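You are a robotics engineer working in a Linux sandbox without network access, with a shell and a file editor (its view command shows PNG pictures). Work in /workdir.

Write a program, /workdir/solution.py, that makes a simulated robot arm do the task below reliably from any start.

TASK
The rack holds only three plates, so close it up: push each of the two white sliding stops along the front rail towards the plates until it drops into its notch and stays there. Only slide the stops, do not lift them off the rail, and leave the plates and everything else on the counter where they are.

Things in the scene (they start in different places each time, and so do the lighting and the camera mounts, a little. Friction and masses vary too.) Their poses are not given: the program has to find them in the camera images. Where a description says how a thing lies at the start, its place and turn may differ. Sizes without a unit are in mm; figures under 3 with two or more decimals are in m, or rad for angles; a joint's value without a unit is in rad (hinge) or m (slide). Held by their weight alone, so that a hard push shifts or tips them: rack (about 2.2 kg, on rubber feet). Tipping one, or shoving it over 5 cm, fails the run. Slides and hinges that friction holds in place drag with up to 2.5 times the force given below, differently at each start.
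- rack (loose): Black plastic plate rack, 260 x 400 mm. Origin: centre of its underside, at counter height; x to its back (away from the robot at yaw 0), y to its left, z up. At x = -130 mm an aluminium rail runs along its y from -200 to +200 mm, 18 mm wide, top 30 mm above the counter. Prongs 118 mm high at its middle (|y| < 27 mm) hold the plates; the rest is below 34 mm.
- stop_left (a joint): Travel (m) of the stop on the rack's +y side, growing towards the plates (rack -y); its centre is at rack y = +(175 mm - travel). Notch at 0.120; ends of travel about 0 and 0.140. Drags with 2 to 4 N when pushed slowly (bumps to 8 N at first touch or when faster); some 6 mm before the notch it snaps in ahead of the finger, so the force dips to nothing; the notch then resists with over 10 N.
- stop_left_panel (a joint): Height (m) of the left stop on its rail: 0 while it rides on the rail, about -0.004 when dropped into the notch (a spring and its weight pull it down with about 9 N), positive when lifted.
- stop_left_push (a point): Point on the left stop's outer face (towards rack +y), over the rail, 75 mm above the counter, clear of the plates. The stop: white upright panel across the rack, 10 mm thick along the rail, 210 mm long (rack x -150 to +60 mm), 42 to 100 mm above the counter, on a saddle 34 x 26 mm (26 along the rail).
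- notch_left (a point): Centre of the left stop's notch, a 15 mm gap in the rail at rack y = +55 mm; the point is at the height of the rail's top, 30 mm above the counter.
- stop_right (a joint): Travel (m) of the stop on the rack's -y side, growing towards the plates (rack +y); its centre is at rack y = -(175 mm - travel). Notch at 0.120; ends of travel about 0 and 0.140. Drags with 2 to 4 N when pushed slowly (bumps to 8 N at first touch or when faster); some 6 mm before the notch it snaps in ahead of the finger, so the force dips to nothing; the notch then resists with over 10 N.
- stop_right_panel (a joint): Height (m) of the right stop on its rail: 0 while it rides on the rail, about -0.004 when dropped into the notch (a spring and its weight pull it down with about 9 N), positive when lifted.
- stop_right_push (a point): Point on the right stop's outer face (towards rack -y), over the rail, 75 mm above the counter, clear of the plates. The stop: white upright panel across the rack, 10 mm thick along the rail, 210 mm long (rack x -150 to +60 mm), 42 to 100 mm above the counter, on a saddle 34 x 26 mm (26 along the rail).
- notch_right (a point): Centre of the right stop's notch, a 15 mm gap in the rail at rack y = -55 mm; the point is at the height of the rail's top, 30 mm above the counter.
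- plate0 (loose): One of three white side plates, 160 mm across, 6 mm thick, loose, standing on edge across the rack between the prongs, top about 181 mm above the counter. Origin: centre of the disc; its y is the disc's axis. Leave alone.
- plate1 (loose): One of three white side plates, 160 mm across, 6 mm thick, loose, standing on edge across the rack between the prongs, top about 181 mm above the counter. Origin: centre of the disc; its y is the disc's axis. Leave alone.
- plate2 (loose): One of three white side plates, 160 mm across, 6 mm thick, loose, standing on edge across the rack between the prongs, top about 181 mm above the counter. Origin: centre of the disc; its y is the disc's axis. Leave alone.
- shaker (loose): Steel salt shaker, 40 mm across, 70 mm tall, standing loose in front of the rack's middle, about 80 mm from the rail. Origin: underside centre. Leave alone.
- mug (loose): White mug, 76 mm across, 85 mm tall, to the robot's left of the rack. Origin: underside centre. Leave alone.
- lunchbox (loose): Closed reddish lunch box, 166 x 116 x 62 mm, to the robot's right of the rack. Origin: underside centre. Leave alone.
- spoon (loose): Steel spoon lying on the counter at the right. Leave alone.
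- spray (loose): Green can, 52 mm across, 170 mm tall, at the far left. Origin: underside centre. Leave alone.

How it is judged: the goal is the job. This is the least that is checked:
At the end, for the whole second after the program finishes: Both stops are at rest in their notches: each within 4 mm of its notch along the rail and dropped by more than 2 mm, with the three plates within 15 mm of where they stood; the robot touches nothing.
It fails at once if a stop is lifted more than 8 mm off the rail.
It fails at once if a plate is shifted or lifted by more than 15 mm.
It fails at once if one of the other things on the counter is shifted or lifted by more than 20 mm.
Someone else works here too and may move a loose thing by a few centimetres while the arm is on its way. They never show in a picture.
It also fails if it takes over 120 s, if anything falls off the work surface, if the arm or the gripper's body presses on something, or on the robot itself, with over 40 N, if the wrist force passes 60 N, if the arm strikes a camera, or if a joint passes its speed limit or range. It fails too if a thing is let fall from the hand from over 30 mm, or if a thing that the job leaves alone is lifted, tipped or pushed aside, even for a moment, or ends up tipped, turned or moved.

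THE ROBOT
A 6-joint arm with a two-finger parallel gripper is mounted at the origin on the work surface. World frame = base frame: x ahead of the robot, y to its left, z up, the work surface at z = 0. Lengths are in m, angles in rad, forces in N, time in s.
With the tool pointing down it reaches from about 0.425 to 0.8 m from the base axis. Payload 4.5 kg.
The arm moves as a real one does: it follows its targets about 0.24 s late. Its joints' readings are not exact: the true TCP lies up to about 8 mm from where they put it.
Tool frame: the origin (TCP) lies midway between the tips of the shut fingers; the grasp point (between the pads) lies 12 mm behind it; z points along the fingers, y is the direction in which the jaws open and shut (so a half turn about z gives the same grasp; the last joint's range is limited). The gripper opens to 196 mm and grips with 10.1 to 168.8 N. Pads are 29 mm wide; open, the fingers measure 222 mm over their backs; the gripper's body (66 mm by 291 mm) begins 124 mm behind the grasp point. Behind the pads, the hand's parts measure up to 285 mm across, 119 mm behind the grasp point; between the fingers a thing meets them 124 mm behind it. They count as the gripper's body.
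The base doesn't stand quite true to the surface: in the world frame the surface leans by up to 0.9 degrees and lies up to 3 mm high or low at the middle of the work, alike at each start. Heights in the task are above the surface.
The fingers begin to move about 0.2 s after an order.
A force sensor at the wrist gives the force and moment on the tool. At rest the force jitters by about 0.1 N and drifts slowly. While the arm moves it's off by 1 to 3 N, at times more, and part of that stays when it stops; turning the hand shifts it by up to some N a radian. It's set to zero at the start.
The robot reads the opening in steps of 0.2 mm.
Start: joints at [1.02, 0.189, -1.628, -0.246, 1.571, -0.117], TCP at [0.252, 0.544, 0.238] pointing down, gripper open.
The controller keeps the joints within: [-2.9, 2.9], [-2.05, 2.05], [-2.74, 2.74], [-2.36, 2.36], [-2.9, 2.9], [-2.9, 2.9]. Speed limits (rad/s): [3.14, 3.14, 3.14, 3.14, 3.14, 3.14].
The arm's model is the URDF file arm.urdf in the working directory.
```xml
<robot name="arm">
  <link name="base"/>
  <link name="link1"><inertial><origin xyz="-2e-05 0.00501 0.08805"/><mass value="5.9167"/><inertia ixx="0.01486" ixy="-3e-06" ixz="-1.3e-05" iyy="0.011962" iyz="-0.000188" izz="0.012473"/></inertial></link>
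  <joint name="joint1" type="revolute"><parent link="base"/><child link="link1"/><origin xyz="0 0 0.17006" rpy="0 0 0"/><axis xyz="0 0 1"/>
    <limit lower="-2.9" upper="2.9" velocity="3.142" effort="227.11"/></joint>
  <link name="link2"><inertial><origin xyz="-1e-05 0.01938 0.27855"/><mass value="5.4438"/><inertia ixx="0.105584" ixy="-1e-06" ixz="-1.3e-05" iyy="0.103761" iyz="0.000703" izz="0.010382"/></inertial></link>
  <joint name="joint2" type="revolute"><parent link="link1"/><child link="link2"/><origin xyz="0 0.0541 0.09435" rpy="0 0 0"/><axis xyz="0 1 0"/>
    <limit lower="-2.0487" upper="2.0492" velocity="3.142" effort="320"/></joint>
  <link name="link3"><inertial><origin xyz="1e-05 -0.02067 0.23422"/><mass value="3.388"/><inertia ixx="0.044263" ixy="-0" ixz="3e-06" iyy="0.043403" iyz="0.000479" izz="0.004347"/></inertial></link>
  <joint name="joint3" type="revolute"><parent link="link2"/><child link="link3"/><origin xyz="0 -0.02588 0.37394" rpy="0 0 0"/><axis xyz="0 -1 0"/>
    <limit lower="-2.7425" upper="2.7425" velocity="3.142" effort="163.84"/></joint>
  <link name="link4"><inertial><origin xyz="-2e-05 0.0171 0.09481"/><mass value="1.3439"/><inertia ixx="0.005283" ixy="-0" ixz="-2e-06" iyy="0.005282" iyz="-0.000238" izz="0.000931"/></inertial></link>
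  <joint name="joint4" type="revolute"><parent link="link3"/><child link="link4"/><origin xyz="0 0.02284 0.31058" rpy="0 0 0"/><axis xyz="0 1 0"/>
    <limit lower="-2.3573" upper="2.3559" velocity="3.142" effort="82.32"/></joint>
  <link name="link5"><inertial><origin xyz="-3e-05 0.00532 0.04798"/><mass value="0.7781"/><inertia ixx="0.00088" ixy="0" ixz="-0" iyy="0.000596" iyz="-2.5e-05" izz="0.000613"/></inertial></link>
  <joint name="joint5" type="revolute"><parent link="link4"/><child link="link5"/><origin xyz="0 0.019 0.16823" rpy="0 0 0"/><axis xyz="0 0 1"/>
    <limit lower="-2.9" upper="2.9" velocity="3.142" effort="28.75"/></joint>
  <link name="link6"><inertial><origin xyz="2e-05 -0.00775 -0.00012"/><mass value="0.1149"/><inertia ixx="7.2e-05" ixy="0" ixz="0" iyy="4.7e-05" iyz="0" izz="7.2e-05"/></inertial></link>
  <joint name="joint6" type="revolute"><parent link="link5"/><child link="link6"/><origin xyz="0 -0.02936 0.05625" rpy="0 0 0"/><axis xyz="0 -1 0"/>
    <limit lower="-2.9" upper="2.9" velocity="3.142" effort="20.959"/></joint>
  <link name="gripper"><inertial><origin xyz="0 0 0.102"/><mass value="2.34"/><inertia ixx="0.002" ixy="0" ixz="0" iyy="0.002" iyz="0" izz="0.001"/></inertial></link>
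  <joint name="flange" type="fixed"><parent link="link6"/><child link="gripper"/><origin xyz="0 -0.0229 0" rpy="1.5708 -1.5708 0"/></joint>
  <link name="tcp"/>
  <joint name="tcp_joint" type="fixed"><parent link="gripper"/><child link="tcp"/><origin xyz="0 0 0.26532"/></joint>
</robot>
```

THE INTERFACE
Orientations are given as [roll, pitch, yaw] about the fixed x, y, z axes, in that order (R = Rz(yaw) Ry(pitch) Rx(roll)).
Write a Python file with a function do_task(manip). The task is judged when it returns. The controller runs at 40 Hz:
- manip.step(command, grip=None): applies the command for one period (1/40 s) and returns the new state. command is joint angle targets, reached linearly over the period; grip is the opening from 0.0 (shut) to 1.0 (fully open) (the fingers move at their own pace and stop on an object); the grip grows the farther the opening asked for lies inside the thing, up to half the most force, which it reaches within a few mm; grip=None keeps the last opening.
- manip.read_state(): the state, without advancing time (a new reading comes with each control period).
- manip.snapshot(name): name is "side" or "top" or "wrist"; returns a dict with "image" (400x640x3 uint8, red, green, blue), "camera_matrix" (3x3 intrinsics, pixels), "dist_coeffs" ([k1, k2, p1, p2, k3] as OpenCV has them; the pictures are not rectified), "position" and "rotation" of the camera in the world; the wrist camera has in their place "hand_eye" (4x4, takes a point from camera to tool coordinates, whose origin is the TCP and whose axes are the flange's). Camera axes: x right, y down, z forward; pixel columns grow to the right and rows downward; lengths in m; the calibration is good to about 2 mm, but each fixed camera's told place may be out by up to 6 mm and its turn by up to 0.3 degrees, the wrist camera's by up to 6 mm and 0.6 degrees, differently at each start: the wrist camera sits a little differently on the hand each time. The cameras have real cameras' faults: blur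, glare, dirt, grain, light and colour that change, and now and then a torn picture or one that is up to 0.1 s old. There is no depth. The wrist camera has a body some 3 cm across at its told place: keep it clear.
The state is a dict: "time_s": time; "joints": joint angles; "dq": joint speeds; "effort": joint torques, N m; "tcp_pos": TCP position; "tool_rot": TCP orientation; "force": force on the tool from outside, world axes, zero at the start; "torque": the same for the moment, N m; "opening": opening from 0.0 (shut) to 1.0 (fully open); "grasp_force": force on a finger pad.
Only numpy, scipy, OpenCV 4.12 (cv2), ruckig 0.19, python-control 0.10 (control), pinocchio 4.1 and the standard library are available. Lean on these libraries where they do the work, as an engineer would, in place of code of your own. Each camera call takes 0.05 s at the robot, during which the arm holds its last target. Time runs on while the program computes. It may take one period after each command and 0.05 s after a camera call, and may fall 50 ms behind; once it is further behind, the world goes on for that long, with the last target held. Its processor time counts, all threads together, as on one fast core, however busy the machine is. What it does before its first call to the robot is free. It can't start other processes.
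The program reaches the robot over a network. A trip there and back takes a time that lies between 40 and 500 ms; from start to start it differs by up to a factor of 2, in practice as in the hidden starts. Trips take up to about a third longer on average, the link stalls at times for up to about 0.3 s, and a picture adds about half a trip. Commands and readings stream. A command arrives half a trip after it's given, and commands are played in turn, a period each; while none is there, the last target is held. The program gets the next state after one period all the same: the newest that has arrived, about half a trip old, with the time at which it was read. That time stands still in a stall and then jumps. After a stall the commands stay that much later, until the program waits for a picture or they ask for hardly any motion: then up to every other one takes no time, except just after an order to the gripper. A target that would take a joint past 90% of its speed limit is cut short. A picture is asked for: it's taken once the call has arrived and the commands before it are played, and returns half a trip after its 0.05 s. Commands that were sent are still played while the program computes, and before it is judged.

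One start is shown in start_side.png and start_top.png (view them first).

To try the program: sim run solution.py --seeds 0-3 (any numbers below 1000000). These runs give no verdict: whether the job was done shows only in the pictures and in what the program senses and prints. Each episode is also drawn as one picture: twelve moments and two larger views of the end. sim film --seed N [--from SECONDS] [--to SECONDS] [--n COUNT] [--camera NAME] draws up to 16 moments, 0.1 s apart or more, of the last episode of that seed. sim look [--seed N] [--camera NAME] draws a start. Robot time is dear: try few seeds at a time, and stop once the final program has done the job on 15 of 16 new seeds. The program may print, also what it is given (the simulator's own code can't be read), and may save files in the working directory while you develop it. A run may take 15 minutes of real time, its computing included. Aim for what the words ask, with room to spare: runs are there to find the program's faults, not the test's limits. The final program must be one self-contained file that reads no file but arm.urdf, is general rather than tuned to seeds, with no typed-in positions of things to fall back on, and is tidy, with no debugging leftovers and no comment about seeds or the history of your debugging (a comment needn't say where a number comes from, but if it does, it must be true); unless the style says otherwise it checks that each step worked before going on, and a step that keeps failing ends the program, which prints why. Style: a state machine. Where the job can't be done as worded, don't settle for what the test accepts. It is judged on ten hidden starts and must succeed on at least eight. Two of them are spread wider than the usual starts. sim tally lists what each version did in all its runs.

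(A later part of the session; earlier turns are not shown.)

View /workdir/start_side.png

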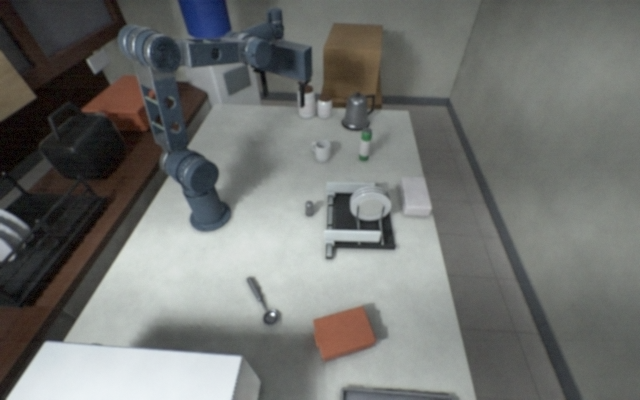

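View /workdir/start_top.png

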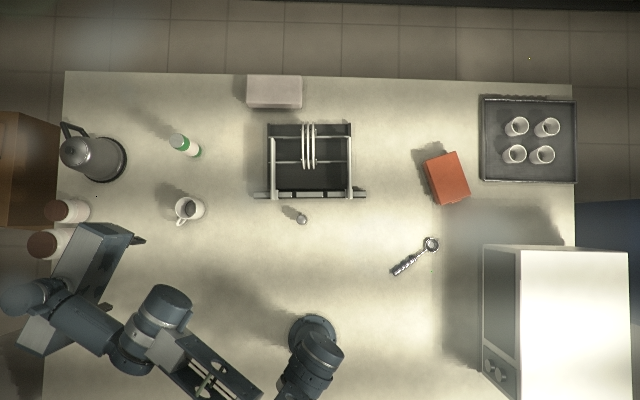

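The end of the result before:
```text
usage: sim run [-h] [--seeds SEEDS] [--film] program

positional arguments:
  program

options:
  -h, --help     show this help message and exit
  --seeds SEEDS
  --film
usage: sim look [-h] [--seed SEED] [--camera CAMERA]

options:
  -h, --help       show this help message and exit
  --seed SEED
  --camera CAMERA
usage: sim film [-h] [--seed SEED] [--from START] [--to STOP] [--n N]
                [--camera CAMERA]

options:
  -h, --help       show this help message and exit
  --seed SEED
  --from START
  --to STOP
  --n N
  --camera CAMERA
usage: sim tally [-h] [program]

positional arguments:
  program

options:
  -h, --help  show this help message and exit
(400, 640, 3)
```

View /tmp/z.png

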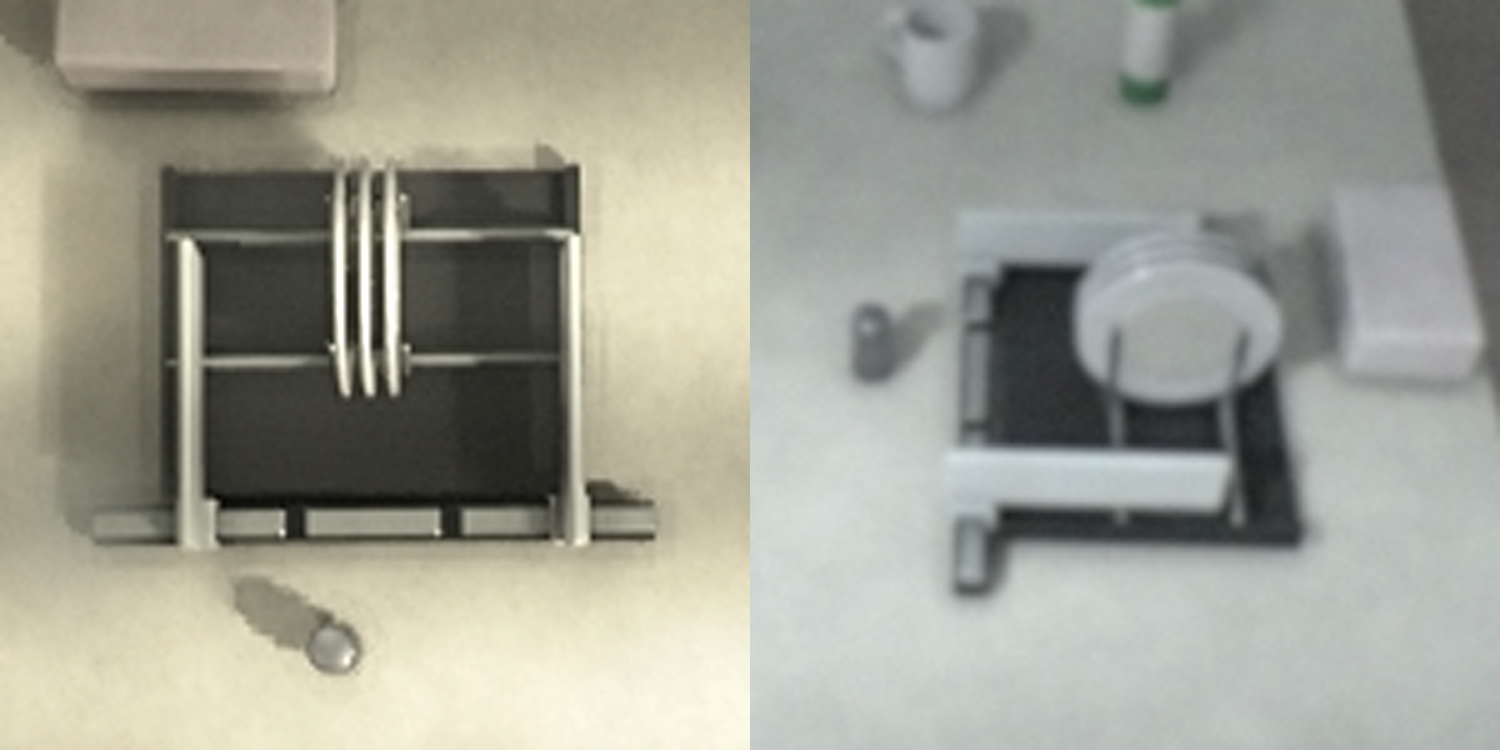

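```bash
cd /workdir; for s in 1 2 3 4 5 6 7 8; do sim look --seed $s --camera top; done; sim look --seed 1 --camera wrist;sim look --seed 1; ls pics; sim tally
```

```text
picture: /workdir/pics/look_1.png
picture: /workdir/pics/look_2.png
picture: /workdir/pics/look_3.png
picture: /workdir/pics/look_4.png
picture: /workdir/pics/look_5.png
picture: /workdir/pics/look_6.png
picture: /workdir/pics/look_7.png
picture: /workdir/pics/look_8.png
picture: /workdir/pics/look_9.png
picture: /workdir/pics/look_10.png
look_1.png
look_10.png
look_2.png
look_3.png
look_4.png
look_5.png
look_6.png
look_7.png
look_8.png
look_9.png
no runs yet
```

```bash
cd /workdir; python3 -c "
import cv2,numpy as np
ims=[cv2.imread(f'pics/look_{i}.png') for i in range(1,11)]
print([i.shape for i in ims])
ims=[cv2.resize(i,(640,400)) for i in ims[:9]]
cv2.imwrite('/tmp/z.png',np.vstack([np.hstack(ims[i:i+3]) for i in (0,3,6)]))"
```

View /tmp/z.png

```text
[(400, 640, 3), (400, 640, 3), (400, 640, 3), (400, 640, 3), (400, 640, 3), (400, 640, 3), (400, 640, 3), (400, 640, 3), (400, 640, 3), (400, 640, 3)]
```

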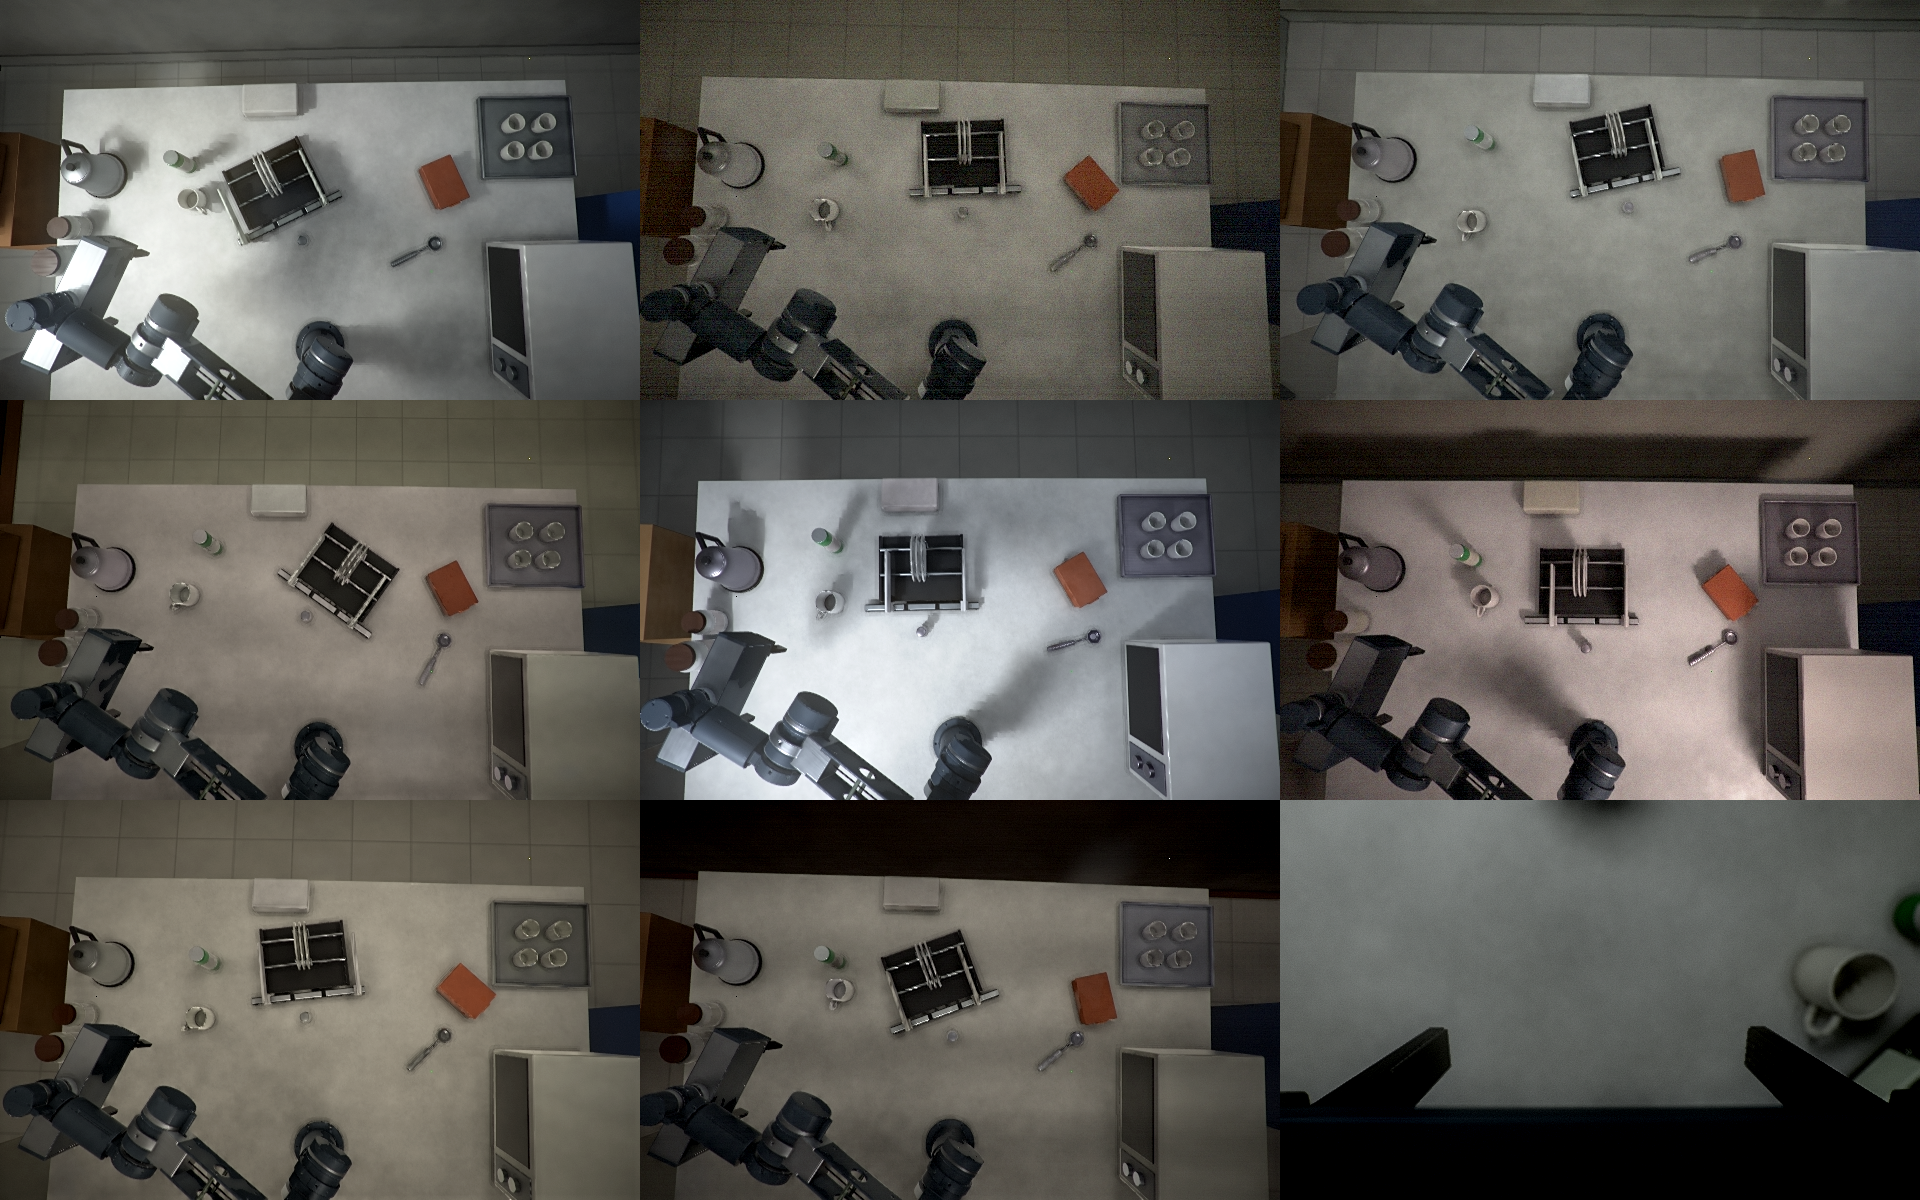

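```bash
mkdir -p /workdir/dev; cd /workdir; cat > dev/probe0.py <<'E'
import pickle, numpy as np, time
def do_task(m):
    s=m.read_state(); d={'state':s}
    for n in ('top','side','wrist'):
        d[n]=m.snapshot(n); print(n,m.read_state()['time_s'],{k:np.round(v,4).tolist() for k,v in d[n].items() if k!='image'})
    print(s)
    pickle.dump(d,open('dev/p0_%d.pkl'%int(time.time()*10),'wb'))
E
sim run dev/probe0.py --seeds 1; ls dev pics
python3 -c "
import pinocchio as pin,numpy as np
m=pin.buildModelFromUrdf('arm.urdf');d=m.createData();q=np.array([1.02, 0.189, -1.628, -0.246, 1.571, -0.117]);pin.framesForwardKinematics(m,d,q);print(d.oMf[m.getFrameId('tcp')])"
```

```text
seed 1: ran (2.83 s)
  peaks (forces smoothed over 0.04 s; joint_speed as a share of its limit): {'wrist_N': 0.04, 'joint_speed': 0.0}
  printed:
    top 0.3667 {'camera_matrix': [[360.0944, 0.0, 323.3778], [0.0, 359.6389, 199.7389], [0.0, 0.0, 1.0]], 'dist_coeffs': [-0.0562, 0.0644, 0.0006, 0.0008, -0.0208], 'position': [0.3878, -0.0084, 1.2946], 'rotation': [-3.0503, -0.0045, -1.5913]}
    side 0.875 {'camera_matrix': [[291.9333, 0.0, 324.3], [0.0, 291.9333, 207.9], [0.0, 0.0, 1.0]], 'dist_coeffs': [0.0, 0.0, 0.0, 0.0, 0.0], 'position': [0.539, -0.7453, 0.9675], 'rotation': [-2.4511, 0.0109, 0.0358]}
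    wrist 1.3833 {'camera_matrix': [[388.57, 0.0, 314.81], [0.0, 388.52, 204.15], [0.0, 0.0, 1.0]], 'dist_coeffs': [-0.0498, 0.0519, -0.0003, 0.0008, -0.0152], 'hand_eye': [[0.0014, -0.9722, -0.2341, 0.0857], [1.0, 0.0016, -0.0006, -0.006], [0.001, -0.2341, 0.9722, -0.2455], [0.0, 0.0, 0.0, 1.0]]}
    {'time_s': 0.0, 'joints': array([ 1.01999868,  0.18888905, -1.62877214, -0.24563097,  1.5707966 ,
           -0.11699237]), 'dq': array([-0.00048163, -0.0004849 , -0.00134493,  0.00011245,  0.00125783,
            0.00081369]), 'effort': array([ 3.68350749e-01, -4.26001710e+01,  2.93308918e+01, -8.24555364e+00,
            6.16980974e-02,  4.81906383e-03]), 'tcp_pos': array([0.25194864, 0.54406818, 0.23794724]), 'tool_rot': array([-3.14144836e+00,  1.22543172e-03,  1.13699114e+00]), 'force': array([0., 0., 0.]), 'torque': array([0.00654558, 0.00436347, 0.00246645]), 'grasp_force': 0.0, 'opening': 1.0001119592875318}
1 run
dev:
p0_17992213679.pkl
probe0.py

pics:
look_1.png
look_10.png
look_2.png
look_3.png
look_4.png
look_5.png
look_6.png
look_7.png
look_8.png
look_9.png
  R =
    0.420322     0.907375  -0.00028348
    0.907375    -0.420322  -6.5412e-05
-0.000178506 -0.000229729           -1
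  p = 0.252111 0.544459  0.23837
```

```bash
cd /workdir; cat > dev/reach.py <<'E'
import pinocchio as pin,numpy as np
m=pin.buildModelFromUrdf('arm.urdf');d=m.createData();f=m.getFrameId('tcp')
q0=np.array([1.02, 0.189, -1.628, -0.246, 1.571, -0.117])
def ik(p,yaw,q):
    T=pin.SE3(pin.rpy.rpyToMatrix(np.pi,0,yaw),np.array(p))
    for i in range(200):
        pin.framesForwardKinematics(m,d,q);e=pin.log6(d.oMf[f].actInv(T)).vector
        J=pin.computeFrameJacobian(m,d,q,f);dq=np.linalg.solve(J.T@J+1e-5*np.eye(6),J.T@e);q=q+dq*min(1,.2/(abs(dq).max()+1e-9))
    return q,np.linalg.norm(e)
for z in (.06,.15,.25,.33):
  for r in (.3,.35,.4,.45,.6,.75,.8,.85):
    q,e=ik([r,0,z],0,q0*[0,1,1,1,1,1]);print(z,r,q.round(2),round(e,4))
E
python3 dev/reach.py
```

```text
0.06 0.3 [-0.24 -0.37 -2.8  -0.86  1.57 -0.24] 0.0
0.06 0.35 [-0.2  -0.15 -2.69 -0.97  1.57 -0.2 ] 0.0
0.06 0.4 [-0.18  0.   -2.57 -1.    1.57 -0.18] 0.0
0.06 0.45 [-0.16  0.13 -2.42 -0.98  1.57 -0.16] 0.0
0.06 0.6 [-0.12  0.44 -1.95 -0.81  1.57 -0.12] 0.0
0.06 0.75 [-0.09  0.75 -1.36 -0.54  1.57 -0.09] 0.0
0.06 0.8 [-0.09  0.88 -1.11 -0.41  1.57 -0.09] 0.0
0.06 0.85 [-0.08  1.04 -0.79 -0.25  1.57 -0.08] 0.0
0.15 0.3 [-0.24 -0.66 -2.53 -0.3   1.57 -0.24] 0.0
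0.15 0.35 [-0.2  -0.45 -2.46 -0.45  1.57 -0.2 ] 0.0
0.15 0.4 [-0.18 -0.27 -2.37 -0.53  1.57 -0.18] 0.0
0.15 0.45 [-0.16 -0.11 -2.25 -0.57  1.57 -0.16] 0.0
0.15 0.6 [-0.12  0.28 -1.82 -0.53  1.57 -0.12] 0.0
0.15 0.75 [-0.09  0.65 -1.23 -0.31  1.57 -0.09] 0.0
0.15 0.8 [-0.09  0.8  -0.96 -0.19  1.57 -0.09] 0.0
0.15 0.85 [-0.08  0.99 -0.59 -0.01  1.57 -0.08] 0.0
0.25 0.3 [-0.24 -0.71 -2.22  0.06  1.57 -0.24] 0.0
0.25 0.35 [-0.2  -0.54 -2.17 -0.06  1.57 -0.2 ] 0.0
0.25 0.4 [-0.18 -0.38 -2.09 -0.14  1.57 -0.18] 0.0
0.25 0.45 [-0.16 -0.23 -2.   -0.2   1.57 -0.16] 0.0
0.25 0.6 [-0.12  0.18 -1.6  -0.21  1.57 -0.12] 0.0
0.25 0.75 [-0.09  0.6  -0.99 -0.02  1.57 -0.09] 0.0
0.25 0.8 [-0.09  0.78 -0.66  0.12  1.57 -0.09] 0.0
0.25 0.85 [-0.08  1.11 -0.03  0.44  1.57 -0.08] 0.0103
0.33 0.3 [-0.24 -0.66 -1.95  0.29  1.57 -0.24] 0.0
0.33 0.35 [-0.2  -0.52 -1.9   0.19  1.57 -0.2 ] 0.0
0.33 0.4 [-0.18 -0.38 -1.84  0.12  1.57 -0.18] 0.0
0.33 0.45 [-0.16 -0.24 -1.75  0.07  1.57 -0.16] 0.0
0.33 0.6 [-0.12  0.16 -1.36  0.05  1.57 -0.12] 0.0
0.33 0.75 [-0.09  0.64 -0.66  0.27  1.57 -0.09] 0.0
0.33 0.8 [-0.09  0.97 -0.03  0.57  1.57 -0.09] 0.0067
0.33 0.85 [-0.08  1.01 -0.03  0.53  1.57 -0.08] 0.0484
```

```bash
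cd /workdir; cat > dev/common.py <<'E'
import numpy as np, cv2, pinocchio as pin
from scipy.spatial.transform import Rotation as Rot
def cam_pose(s, T=None):
    if 'hand_eye' in s: return T@np.array(s['hand_eye'])
    M=np.eye(4);M[:3,:3]=Rot.from_euler('xyz',s['rotation']).as_matrix();M[:3,3]=s['position'];return M
def proj(s,M,P):
    P=np.asarray(P,float);c=(P.reshape(-1,3)-M[:3,3])@M[:3,:3]
    K=np.array(s['camera_matrix']);k1,k2,p1,p2,k3=s['dist_coeffs']
    x,y=c[:,0]/c[:,2],c[:,1]/c[:,2];r=x*x+y*y;g=1+r*(k1+r*(k2+r*k3))
    u=x*g+2*p1*x*y+p2*(r+2*x*x);v=y*g+p1*(r+2*y*y)+2*p2*x*y
    return np.stack([K[0,0]*u+K[0,2],K[1,1]*v+K[1,2]],-1).reshape(P.shape[:-1]+(2,))
def coarse(s):
    M=cam_pose(s);c=.005
    xs=np.arange(.15,1.1,c);ys=np.arange(-.65,.65,c)
    X,Y=np.meshgrid(xs,ys,indexing='ij');uv=proj(s,M,np.stack([X,Y,0*X+.02],-1)).astype('f4')
    g=cv2.GaussianBlur(s['image'].astype('f4').max(2),(0,0),.8)
    im=np.log(cv2.remap(g,uv[...,0],uv[...,1],cv2.INTER_LINEAR,borderMode=cv2.BORDER_REPLICATE)+10)
    n=50;a=np.arange(-n,n+1)*c;A,B=np.meshgrid(a,a,indexing='ij');res=[]
    for yaw in np.radians(np.arange(-75,76,3)):
        x=A*np.cos(yaw)+B*np.sin(yaw);y=-A*np.sin(yaw)+B*np.cos(yaw)
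        t=np.ones_like(x);t[(abs(x)<.13)&(abs(y)<.15)]=0;t[(abs(y)<.025)&(x>-.03)&(x<.13)]=.7
        mask=((abs(x)<.17)&(abs(y)<.19))
        r=cv2.matchTemplate(im,t.astype('f4'),cv2.TM_CCOEFF_NORMED,mask=mask.astype('f4'))
        _,v,_,(j,i)=cv2.minMaxLoc(r);res.append((v,xs[i+n],ys[j+n],yaw))
    return max(res)
E
cat > dev/t1.py <<'E'
import sys;sys.path.insert(0,'dev')
from common import *
import pickle,glob,time
d=pickle.load(open(glob.glob('dev/p0_*')[0],'rb'));s=d['top'];out=[]
for f in ['start_top.png']+[f'pics/look_{i}.png' for i in range(1,9)]:
    s['image']=cv2.imread(f)[...,::-1];t=time.time();v,x,y,yaw=coarse(s);print(f,np.round([v,x,y,yaw],3),time.time()-t)
    a=np.arange(.25,-.25,-.001);A,B=np.meshgrid(a,a,indexing='ij')
    uv=proj(s,cam_pose(s),np.stack([x+A*np.cos(yaw)-B*np.sin(yaw),y+A*np.sin(yaw)+B*np.cos(yaw),0*A+.025],-1)).astype('f4')
    out.append(cv2.remap(s['image'][...,::-1].copy(),uv[...,0],uv[...,1],cv2.INTER_CUBIC))
cv2.imwrite('/tmp/z.png',np.vstack([np.hstack(out[i:i+3]) for i in (0,3,6)]))
E
python3 dev/t1.py
```

View /tmp/z.png

```text
start_top.png [ 0.775  0.655  0.04  -0.052] 0.3943469524383545
pics/look_1.png [0.748 0.555 0.155 0.471] 0.36279726028442383
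pics/look_2.png [ 0.749  0.67  -0.025  0.   ] 0.3950784206390381
pics/look_3.png [ 0.788  0.7   -0.07   0.209] 0.35308313369750977
pics/look_4.png [ 0.768  0.6   -0.1   -0.576] 0.3449549674987793
pics/look_5.png [0.791 0.62  0.14  0.   ] 0.34583258628845215
pics/look_6.png [ 0.766  0.57   0.065 -0.052] 0.340409517288208
pics/look_7.png [0.839 0.655 0.05  0.105] 0.3457040786743164
pics/look_8.png [0.784 0.595 0.095 0.367] 0.3515195846557617
```

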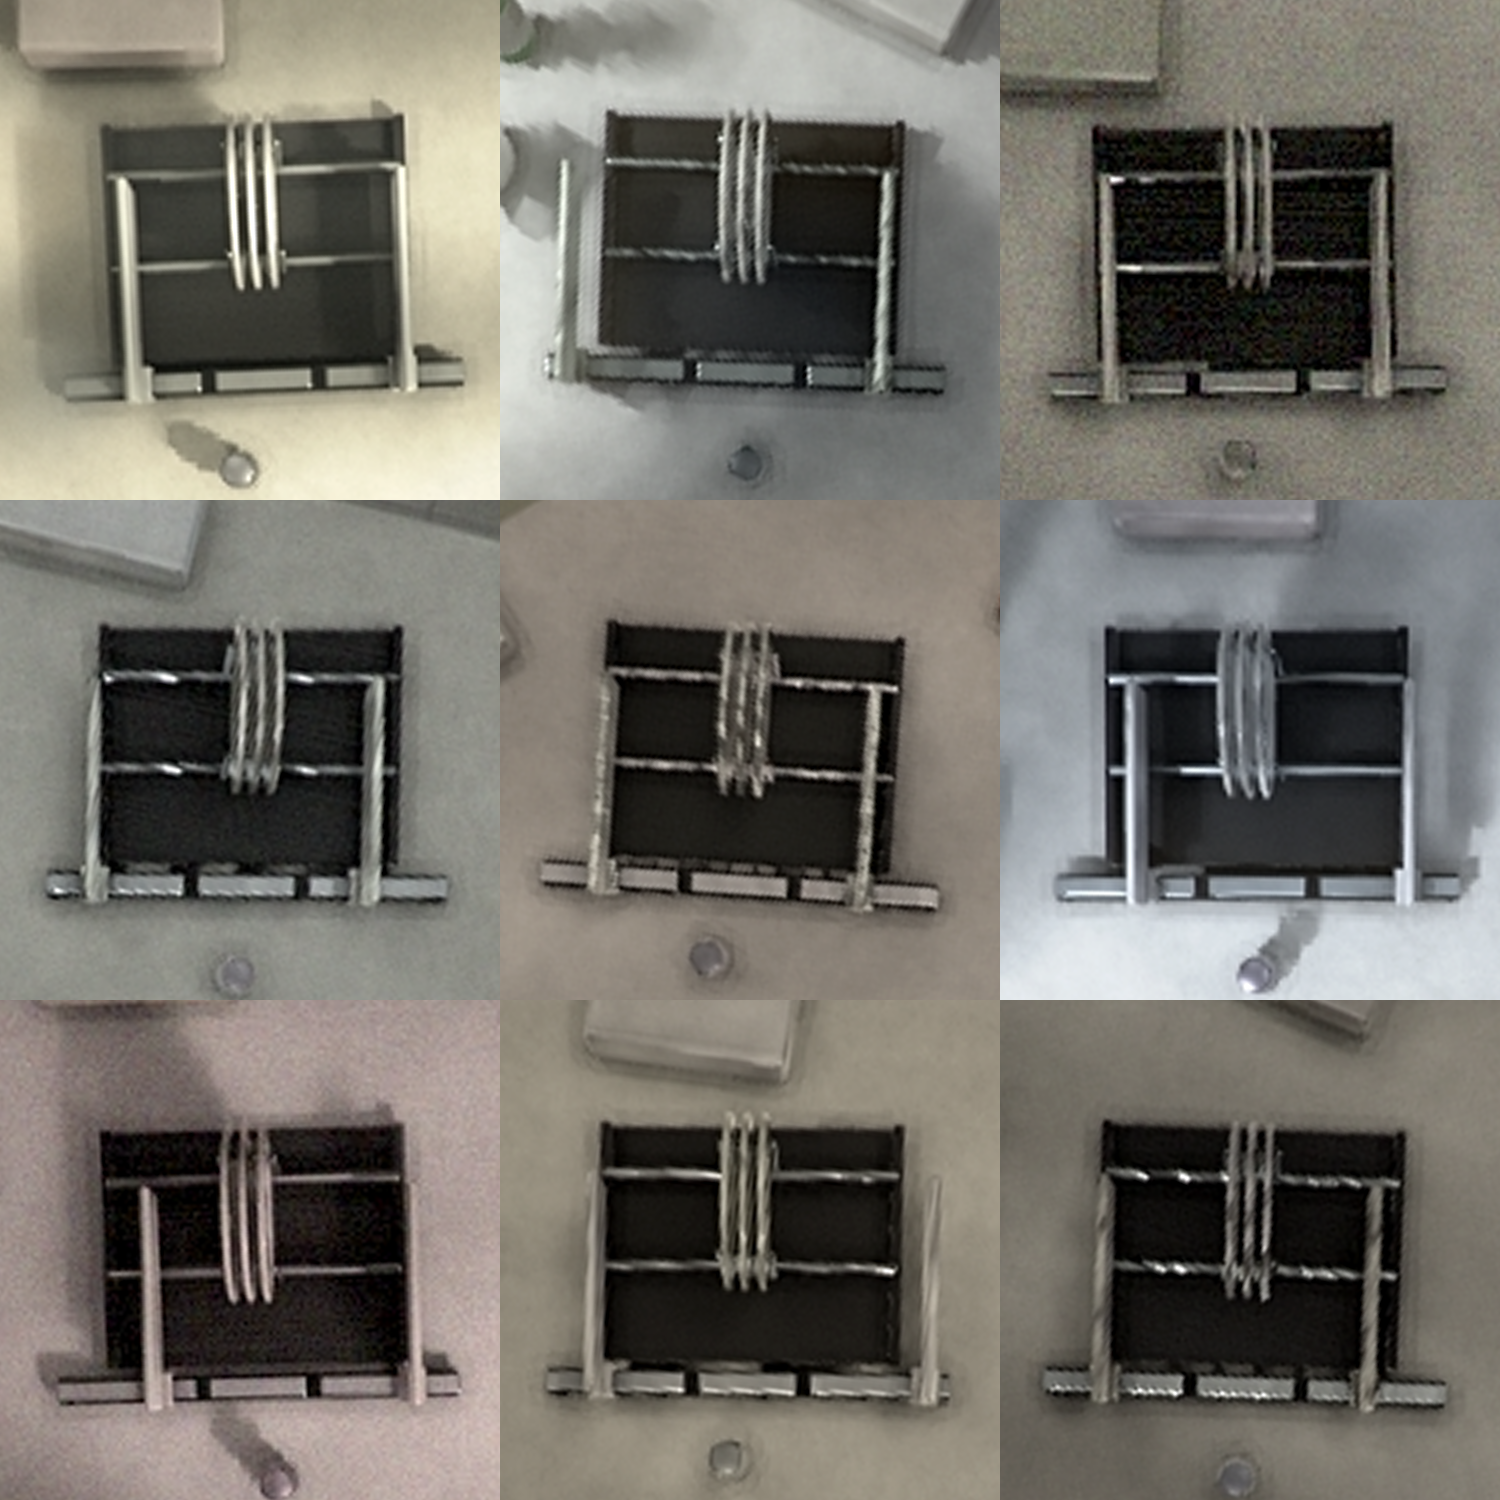

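```bash
cd /workdir; cat dev/common.py > dev/probe1.py; cat >> dev/probe1.py <<'E'
import pickle,time
mo=pin.buildModelFromUrdf('arm.urdf');da=mo.createData();F=mo.getFrameId('tcp')
def fk(q):
    pin.framesForwardKinematics(mo,da,np.array(q));return da.oMf[F].homogeneous.copy()
def ik(p,q):
    T=pin.SE3(pin.rpy.rpyToMatrix(np.pi,0,p[3]),np.array(p[:3]))
    for i in range(20):
        pin.framesForwardKinematics(mo,da,q);e=pin.log6(da.oMf[F].actInv(T)).vector
        if abs(e).max()<1e-6:break
        J=pin.computeFrameJacobian(mo,da,q,F);q=q+np.linalg.solve(J.T@J+1e-6*np.eye(6),J.T@e)
    return q
def do_task(m):
    s=m.read_state();q=s['joints'];cur=np.r_[s['tcp_pos'],s['tool_rot'][2]]
    top=m.snapshot('top');v,x,y,yaw=coarse(top);D={'top':top,'rack':(x,y,yaw),'w':[]}
    def go(a,b,z,T,g=0.):
        nonlocal q,cur
        p=np.array([x+a*np.cos(yaw)-b*np.sin(yaw),y+a*np.sin(yaw)+b*np.cos(yaw),z,yaw])
        for t in np.linspace(0,1,int(T*40)):
            q=ik(cur+(p-cur)*(10*t**3-15*t**4+6*t**5),q);m.step(q,g)
        cur=p
        for i in range(24):m.step(q)
        w=m.snapshot('wrist');st=m.step(q);w['T']=fk(st['joints']);w['st']=st;D['w'].append(w);print(st['time_s'],st['tcp_pos']-p[:3],st['force'],st['opening'])
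    go(-.06,0,.26,3,1.)
    go(-.13,0,.24,1)
    go(-.13,.17,.15,1.5)
    go(-.13,-.17,.15,2)
    D['side']=m.snapshot('side')
    pickle.dump(D,open('dev/p1_%d.pkl'%int(time.time()*10),'wb'))
E
sim run dev/probe1.py --seeds 1,6 || sim run dev/probe1.py --seeds 1; python3 -c "
import pickle,glob,cv2,numpy as np
r=[]
for f in sorted(glob.glob('dev/p1_*')):
    D=pickle.load(open(f,'rb'));I=[w['image'][...,::-1] for w in D['w']];r+=[np.hstack(I[:2]),np.hstack(I[2:])]
cv2.imwrite('/tmp/z.png',np.vstack(r))"
```

View /tmp/z.png

```text
seed 1: ran (14.71 s, 0.28 s of it while the program computed)
  peaks (forces smoothed over 0.04 s; joint_speed as a share of its limit): {'wrist_N': 1.19, 'joint_speed': 0.21}
  printed:
    4.7917 [-1.07446487e-05  5.55915499e-06  4.97394361e-06] [-1.54704926 -0.13466949 -0.17888546] 1.0001119592875318
    6.9417 [2.90198345e-05 1.67628834e-06 1.62828467e-05] [-1.09859836 -0.05771771  0.00161572] 0.0019745547073791348
    9.5917 [ 2.13094044e-05 -7.17179177e-06  1.87547166e-05] [-1.21043894 -0.3901045   0.12872564] 0.0019745547073791348
    12.7417 [-1.49981107e-05  2.33087536e-05  3.50074981e-06] [-1.44510139 -0.27441051  0.39102231] 0.0019745547073791348
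seed 6: ran (13.95 s, 0.24 s of it while the program computed)
  peaks (forces smoothed over 0.04 s; joint_speed as a share of its limit): {'wrist_N': 1.14, 'joint_speed': 0.23}
  printed:
    4.5417 [-1.26993614e-06  3.34817110e-05  1.05996877e-05] [ 1.0860687  -1.60500087 -0.07339836] 1.0001119592875318
    6.575 [ 2.42962215e-05  5.35108586e-06 -3.29667068e-06] [ 1.13614764 -1.41188264  0.01567026] 0.0019745547073791348
    9.1083 [ 2.59837135e-05 -2.47711567e-05  4.11292275e-05] [ 0.99423583 -1.54317806  0.21523731] 0.0019745547073791348
    12.1333 [-4.55993811e-06  3.49740501e-05 -4.43721685e-06] [ 1.10172946 -1.68844764  0.13020595] 0.0019745547073791348
seed 1 drawn, picture: /workdir/pics/film_3_1.png
seed 6 drawn, picture: /workdir/pics/film_3_6.png
2 run
```

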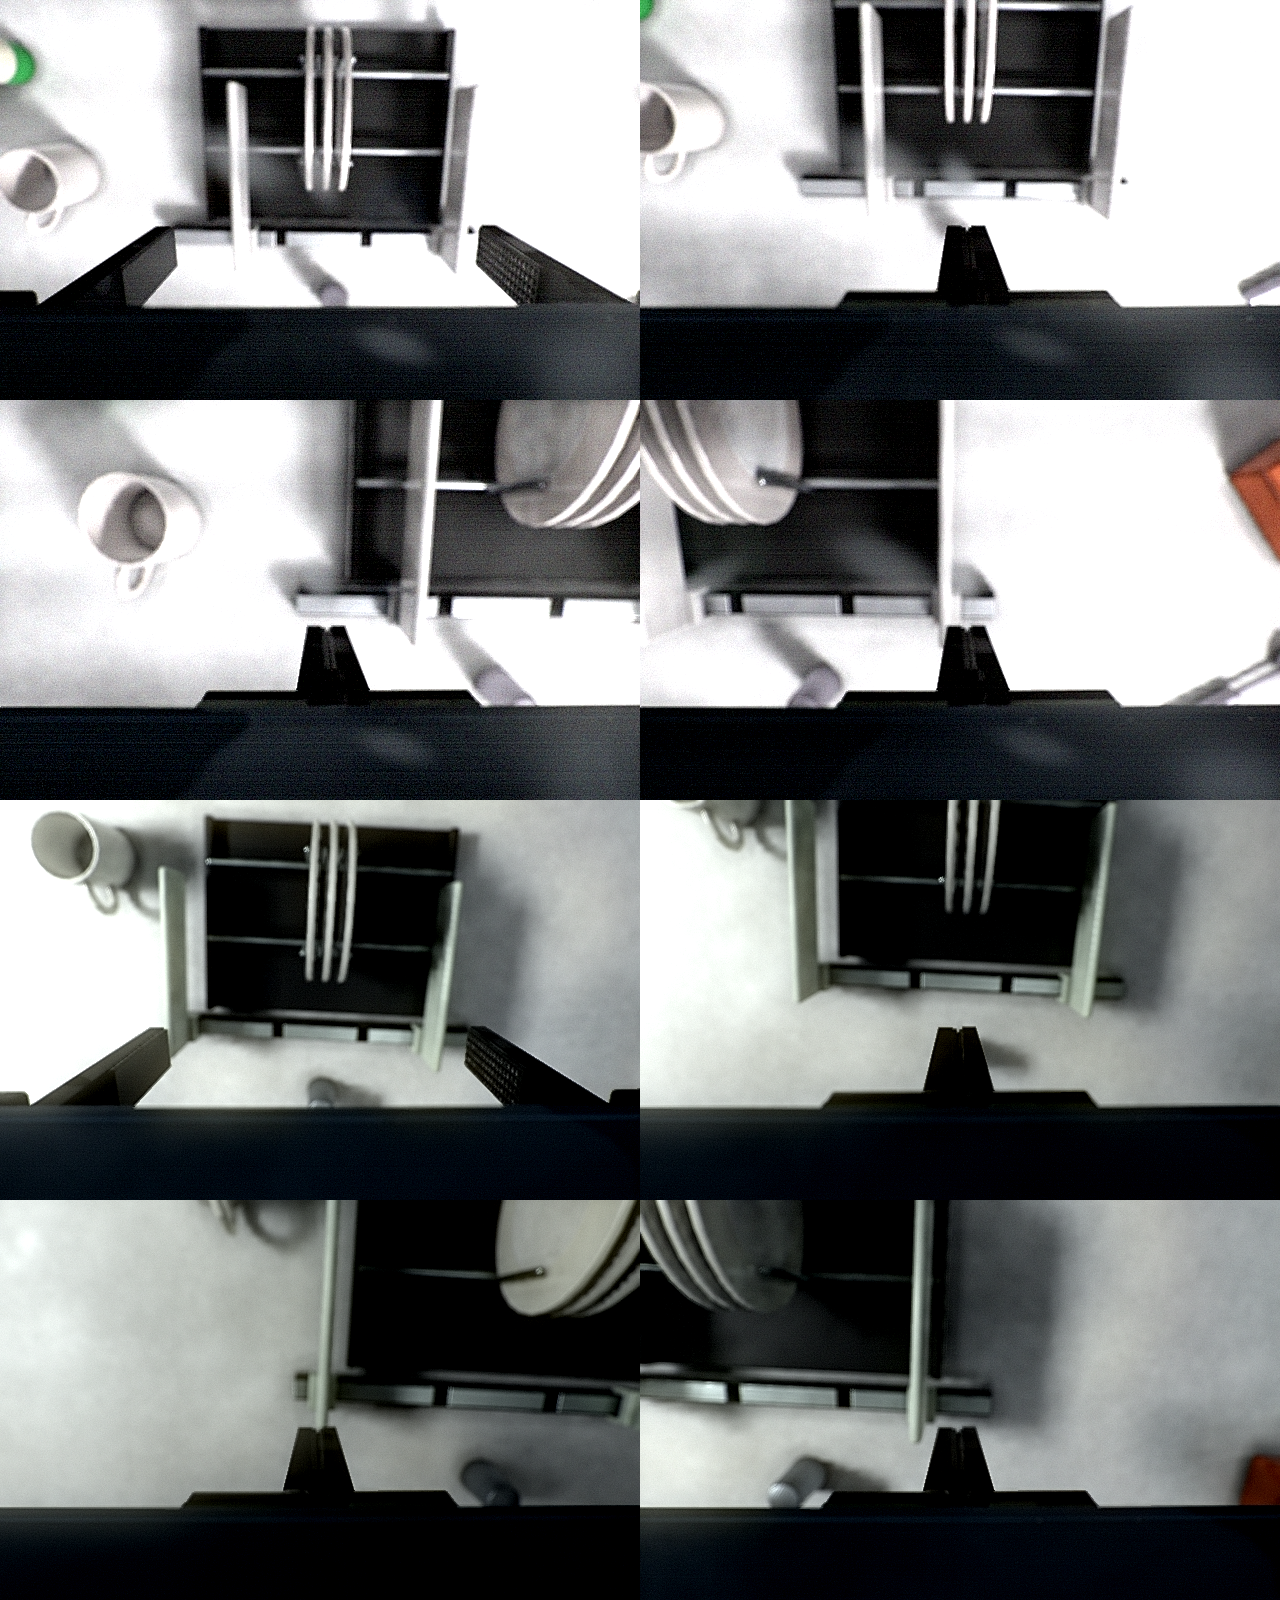

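View /workdir/pics/film_3_1.png

```bash
cd /workdir; cat > dev/t2.py <<'E'
import sys;sys.path.insert(0,'dev')
from common import *
import pickle,glob,time
out=[]
for f in sorted(glob.glob('dev/p1_*')):
    D=pickle.load(open(f,'rb'));x,y,yaw=D['rack'];print(D['rack'],np.round(D['w'][0]['hand_eye'],4),D['w'][0]['camera_matrix'])
    for s in D['w'][:2]:
        a=np.arange(.16,-.19,-.0005);b=np.arange(.23,-.23,-.0005);A,B=np.meshgrid(a,b,indexing='ij')
        uv=proj(s,cam_pose(s,s['T']),np.stack([x+A*np.cos(yaw)-B*np.sin(yaw),y+A*np.sin(yaw)+B*np.cos(yaw),0*A+.03],-1)).astype('f4')
        im=(255*(s['image'][...,::-1]/255)**.6).astype('u1')
        out.append(cv2.remap(im,uv[...,0],uv[...,1],cv2.INTER_CUBIC))
cv2.imwrite('/tmp/z.png',np.vstack([np.hstack(out[i:i+2]) for i in (0,2)]))
E
python3 dev/t2.py
```

View /tmp/z.png

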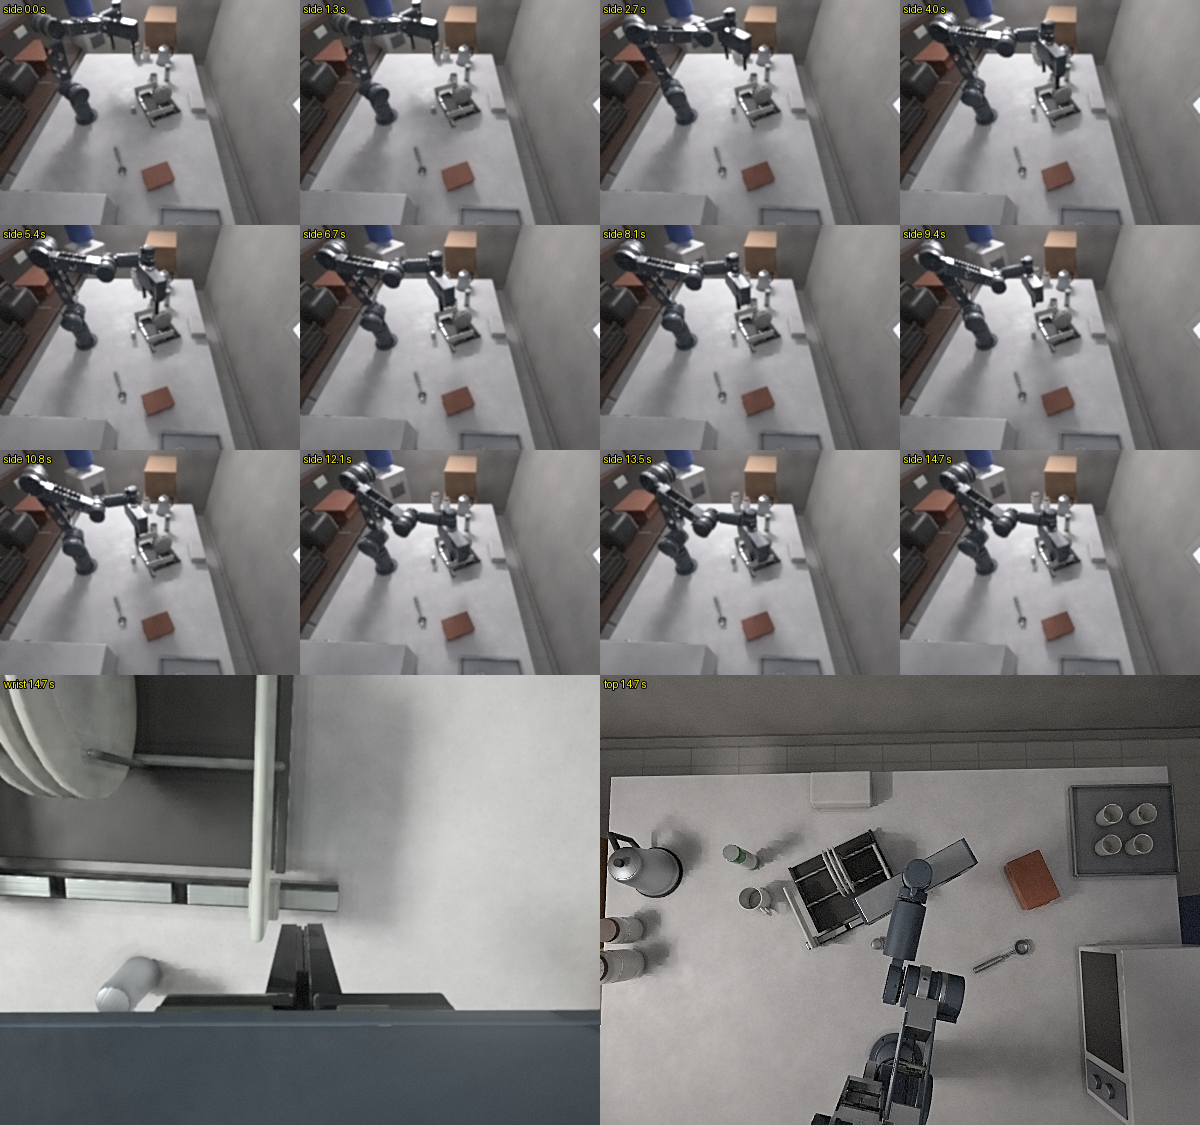

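```text
(np.float64(0.5700000000000004), np.float64(0.0500000000000006), np.float64(0.0)) [[ 1.400e-03 -9.722e-01 -2.341e-01  8.570e-02]
 [ 1.000e+00  1.600e-03 -6.000e-04 -6.000e-03]
 [ 1.000e-03 -2.341e-01  9.722e-01 -2.455e-01]
 [ 0.000e+00  0.000e+00  0.000e+00  1.000e+00]] [[388.57   0.   314.81]
 [  0.   388.52 204.15]
 [  0.     0.     1.  ]]
(np.float64(0.5550000000000004), np.float64(0.1550000000000007), np.float64(0.47123889803846897)) [[ 1.400e-03 -9.722e-01 -2.341e-01  8.570e-02]
 [ 1.000e+00  1.600e-03 -6.000e-04 -6.000e-03]
 [ 1.000e-03 -2.341e-01  9.722e-01 -2.455e-01]
 [ 0.000e+00  0.000e+00  0.000e+00  1.000e+00]] [[388.57   0.   314.81]
 [  0.   388.52 204.15]
 [  0.     0.     1.  ]]
```

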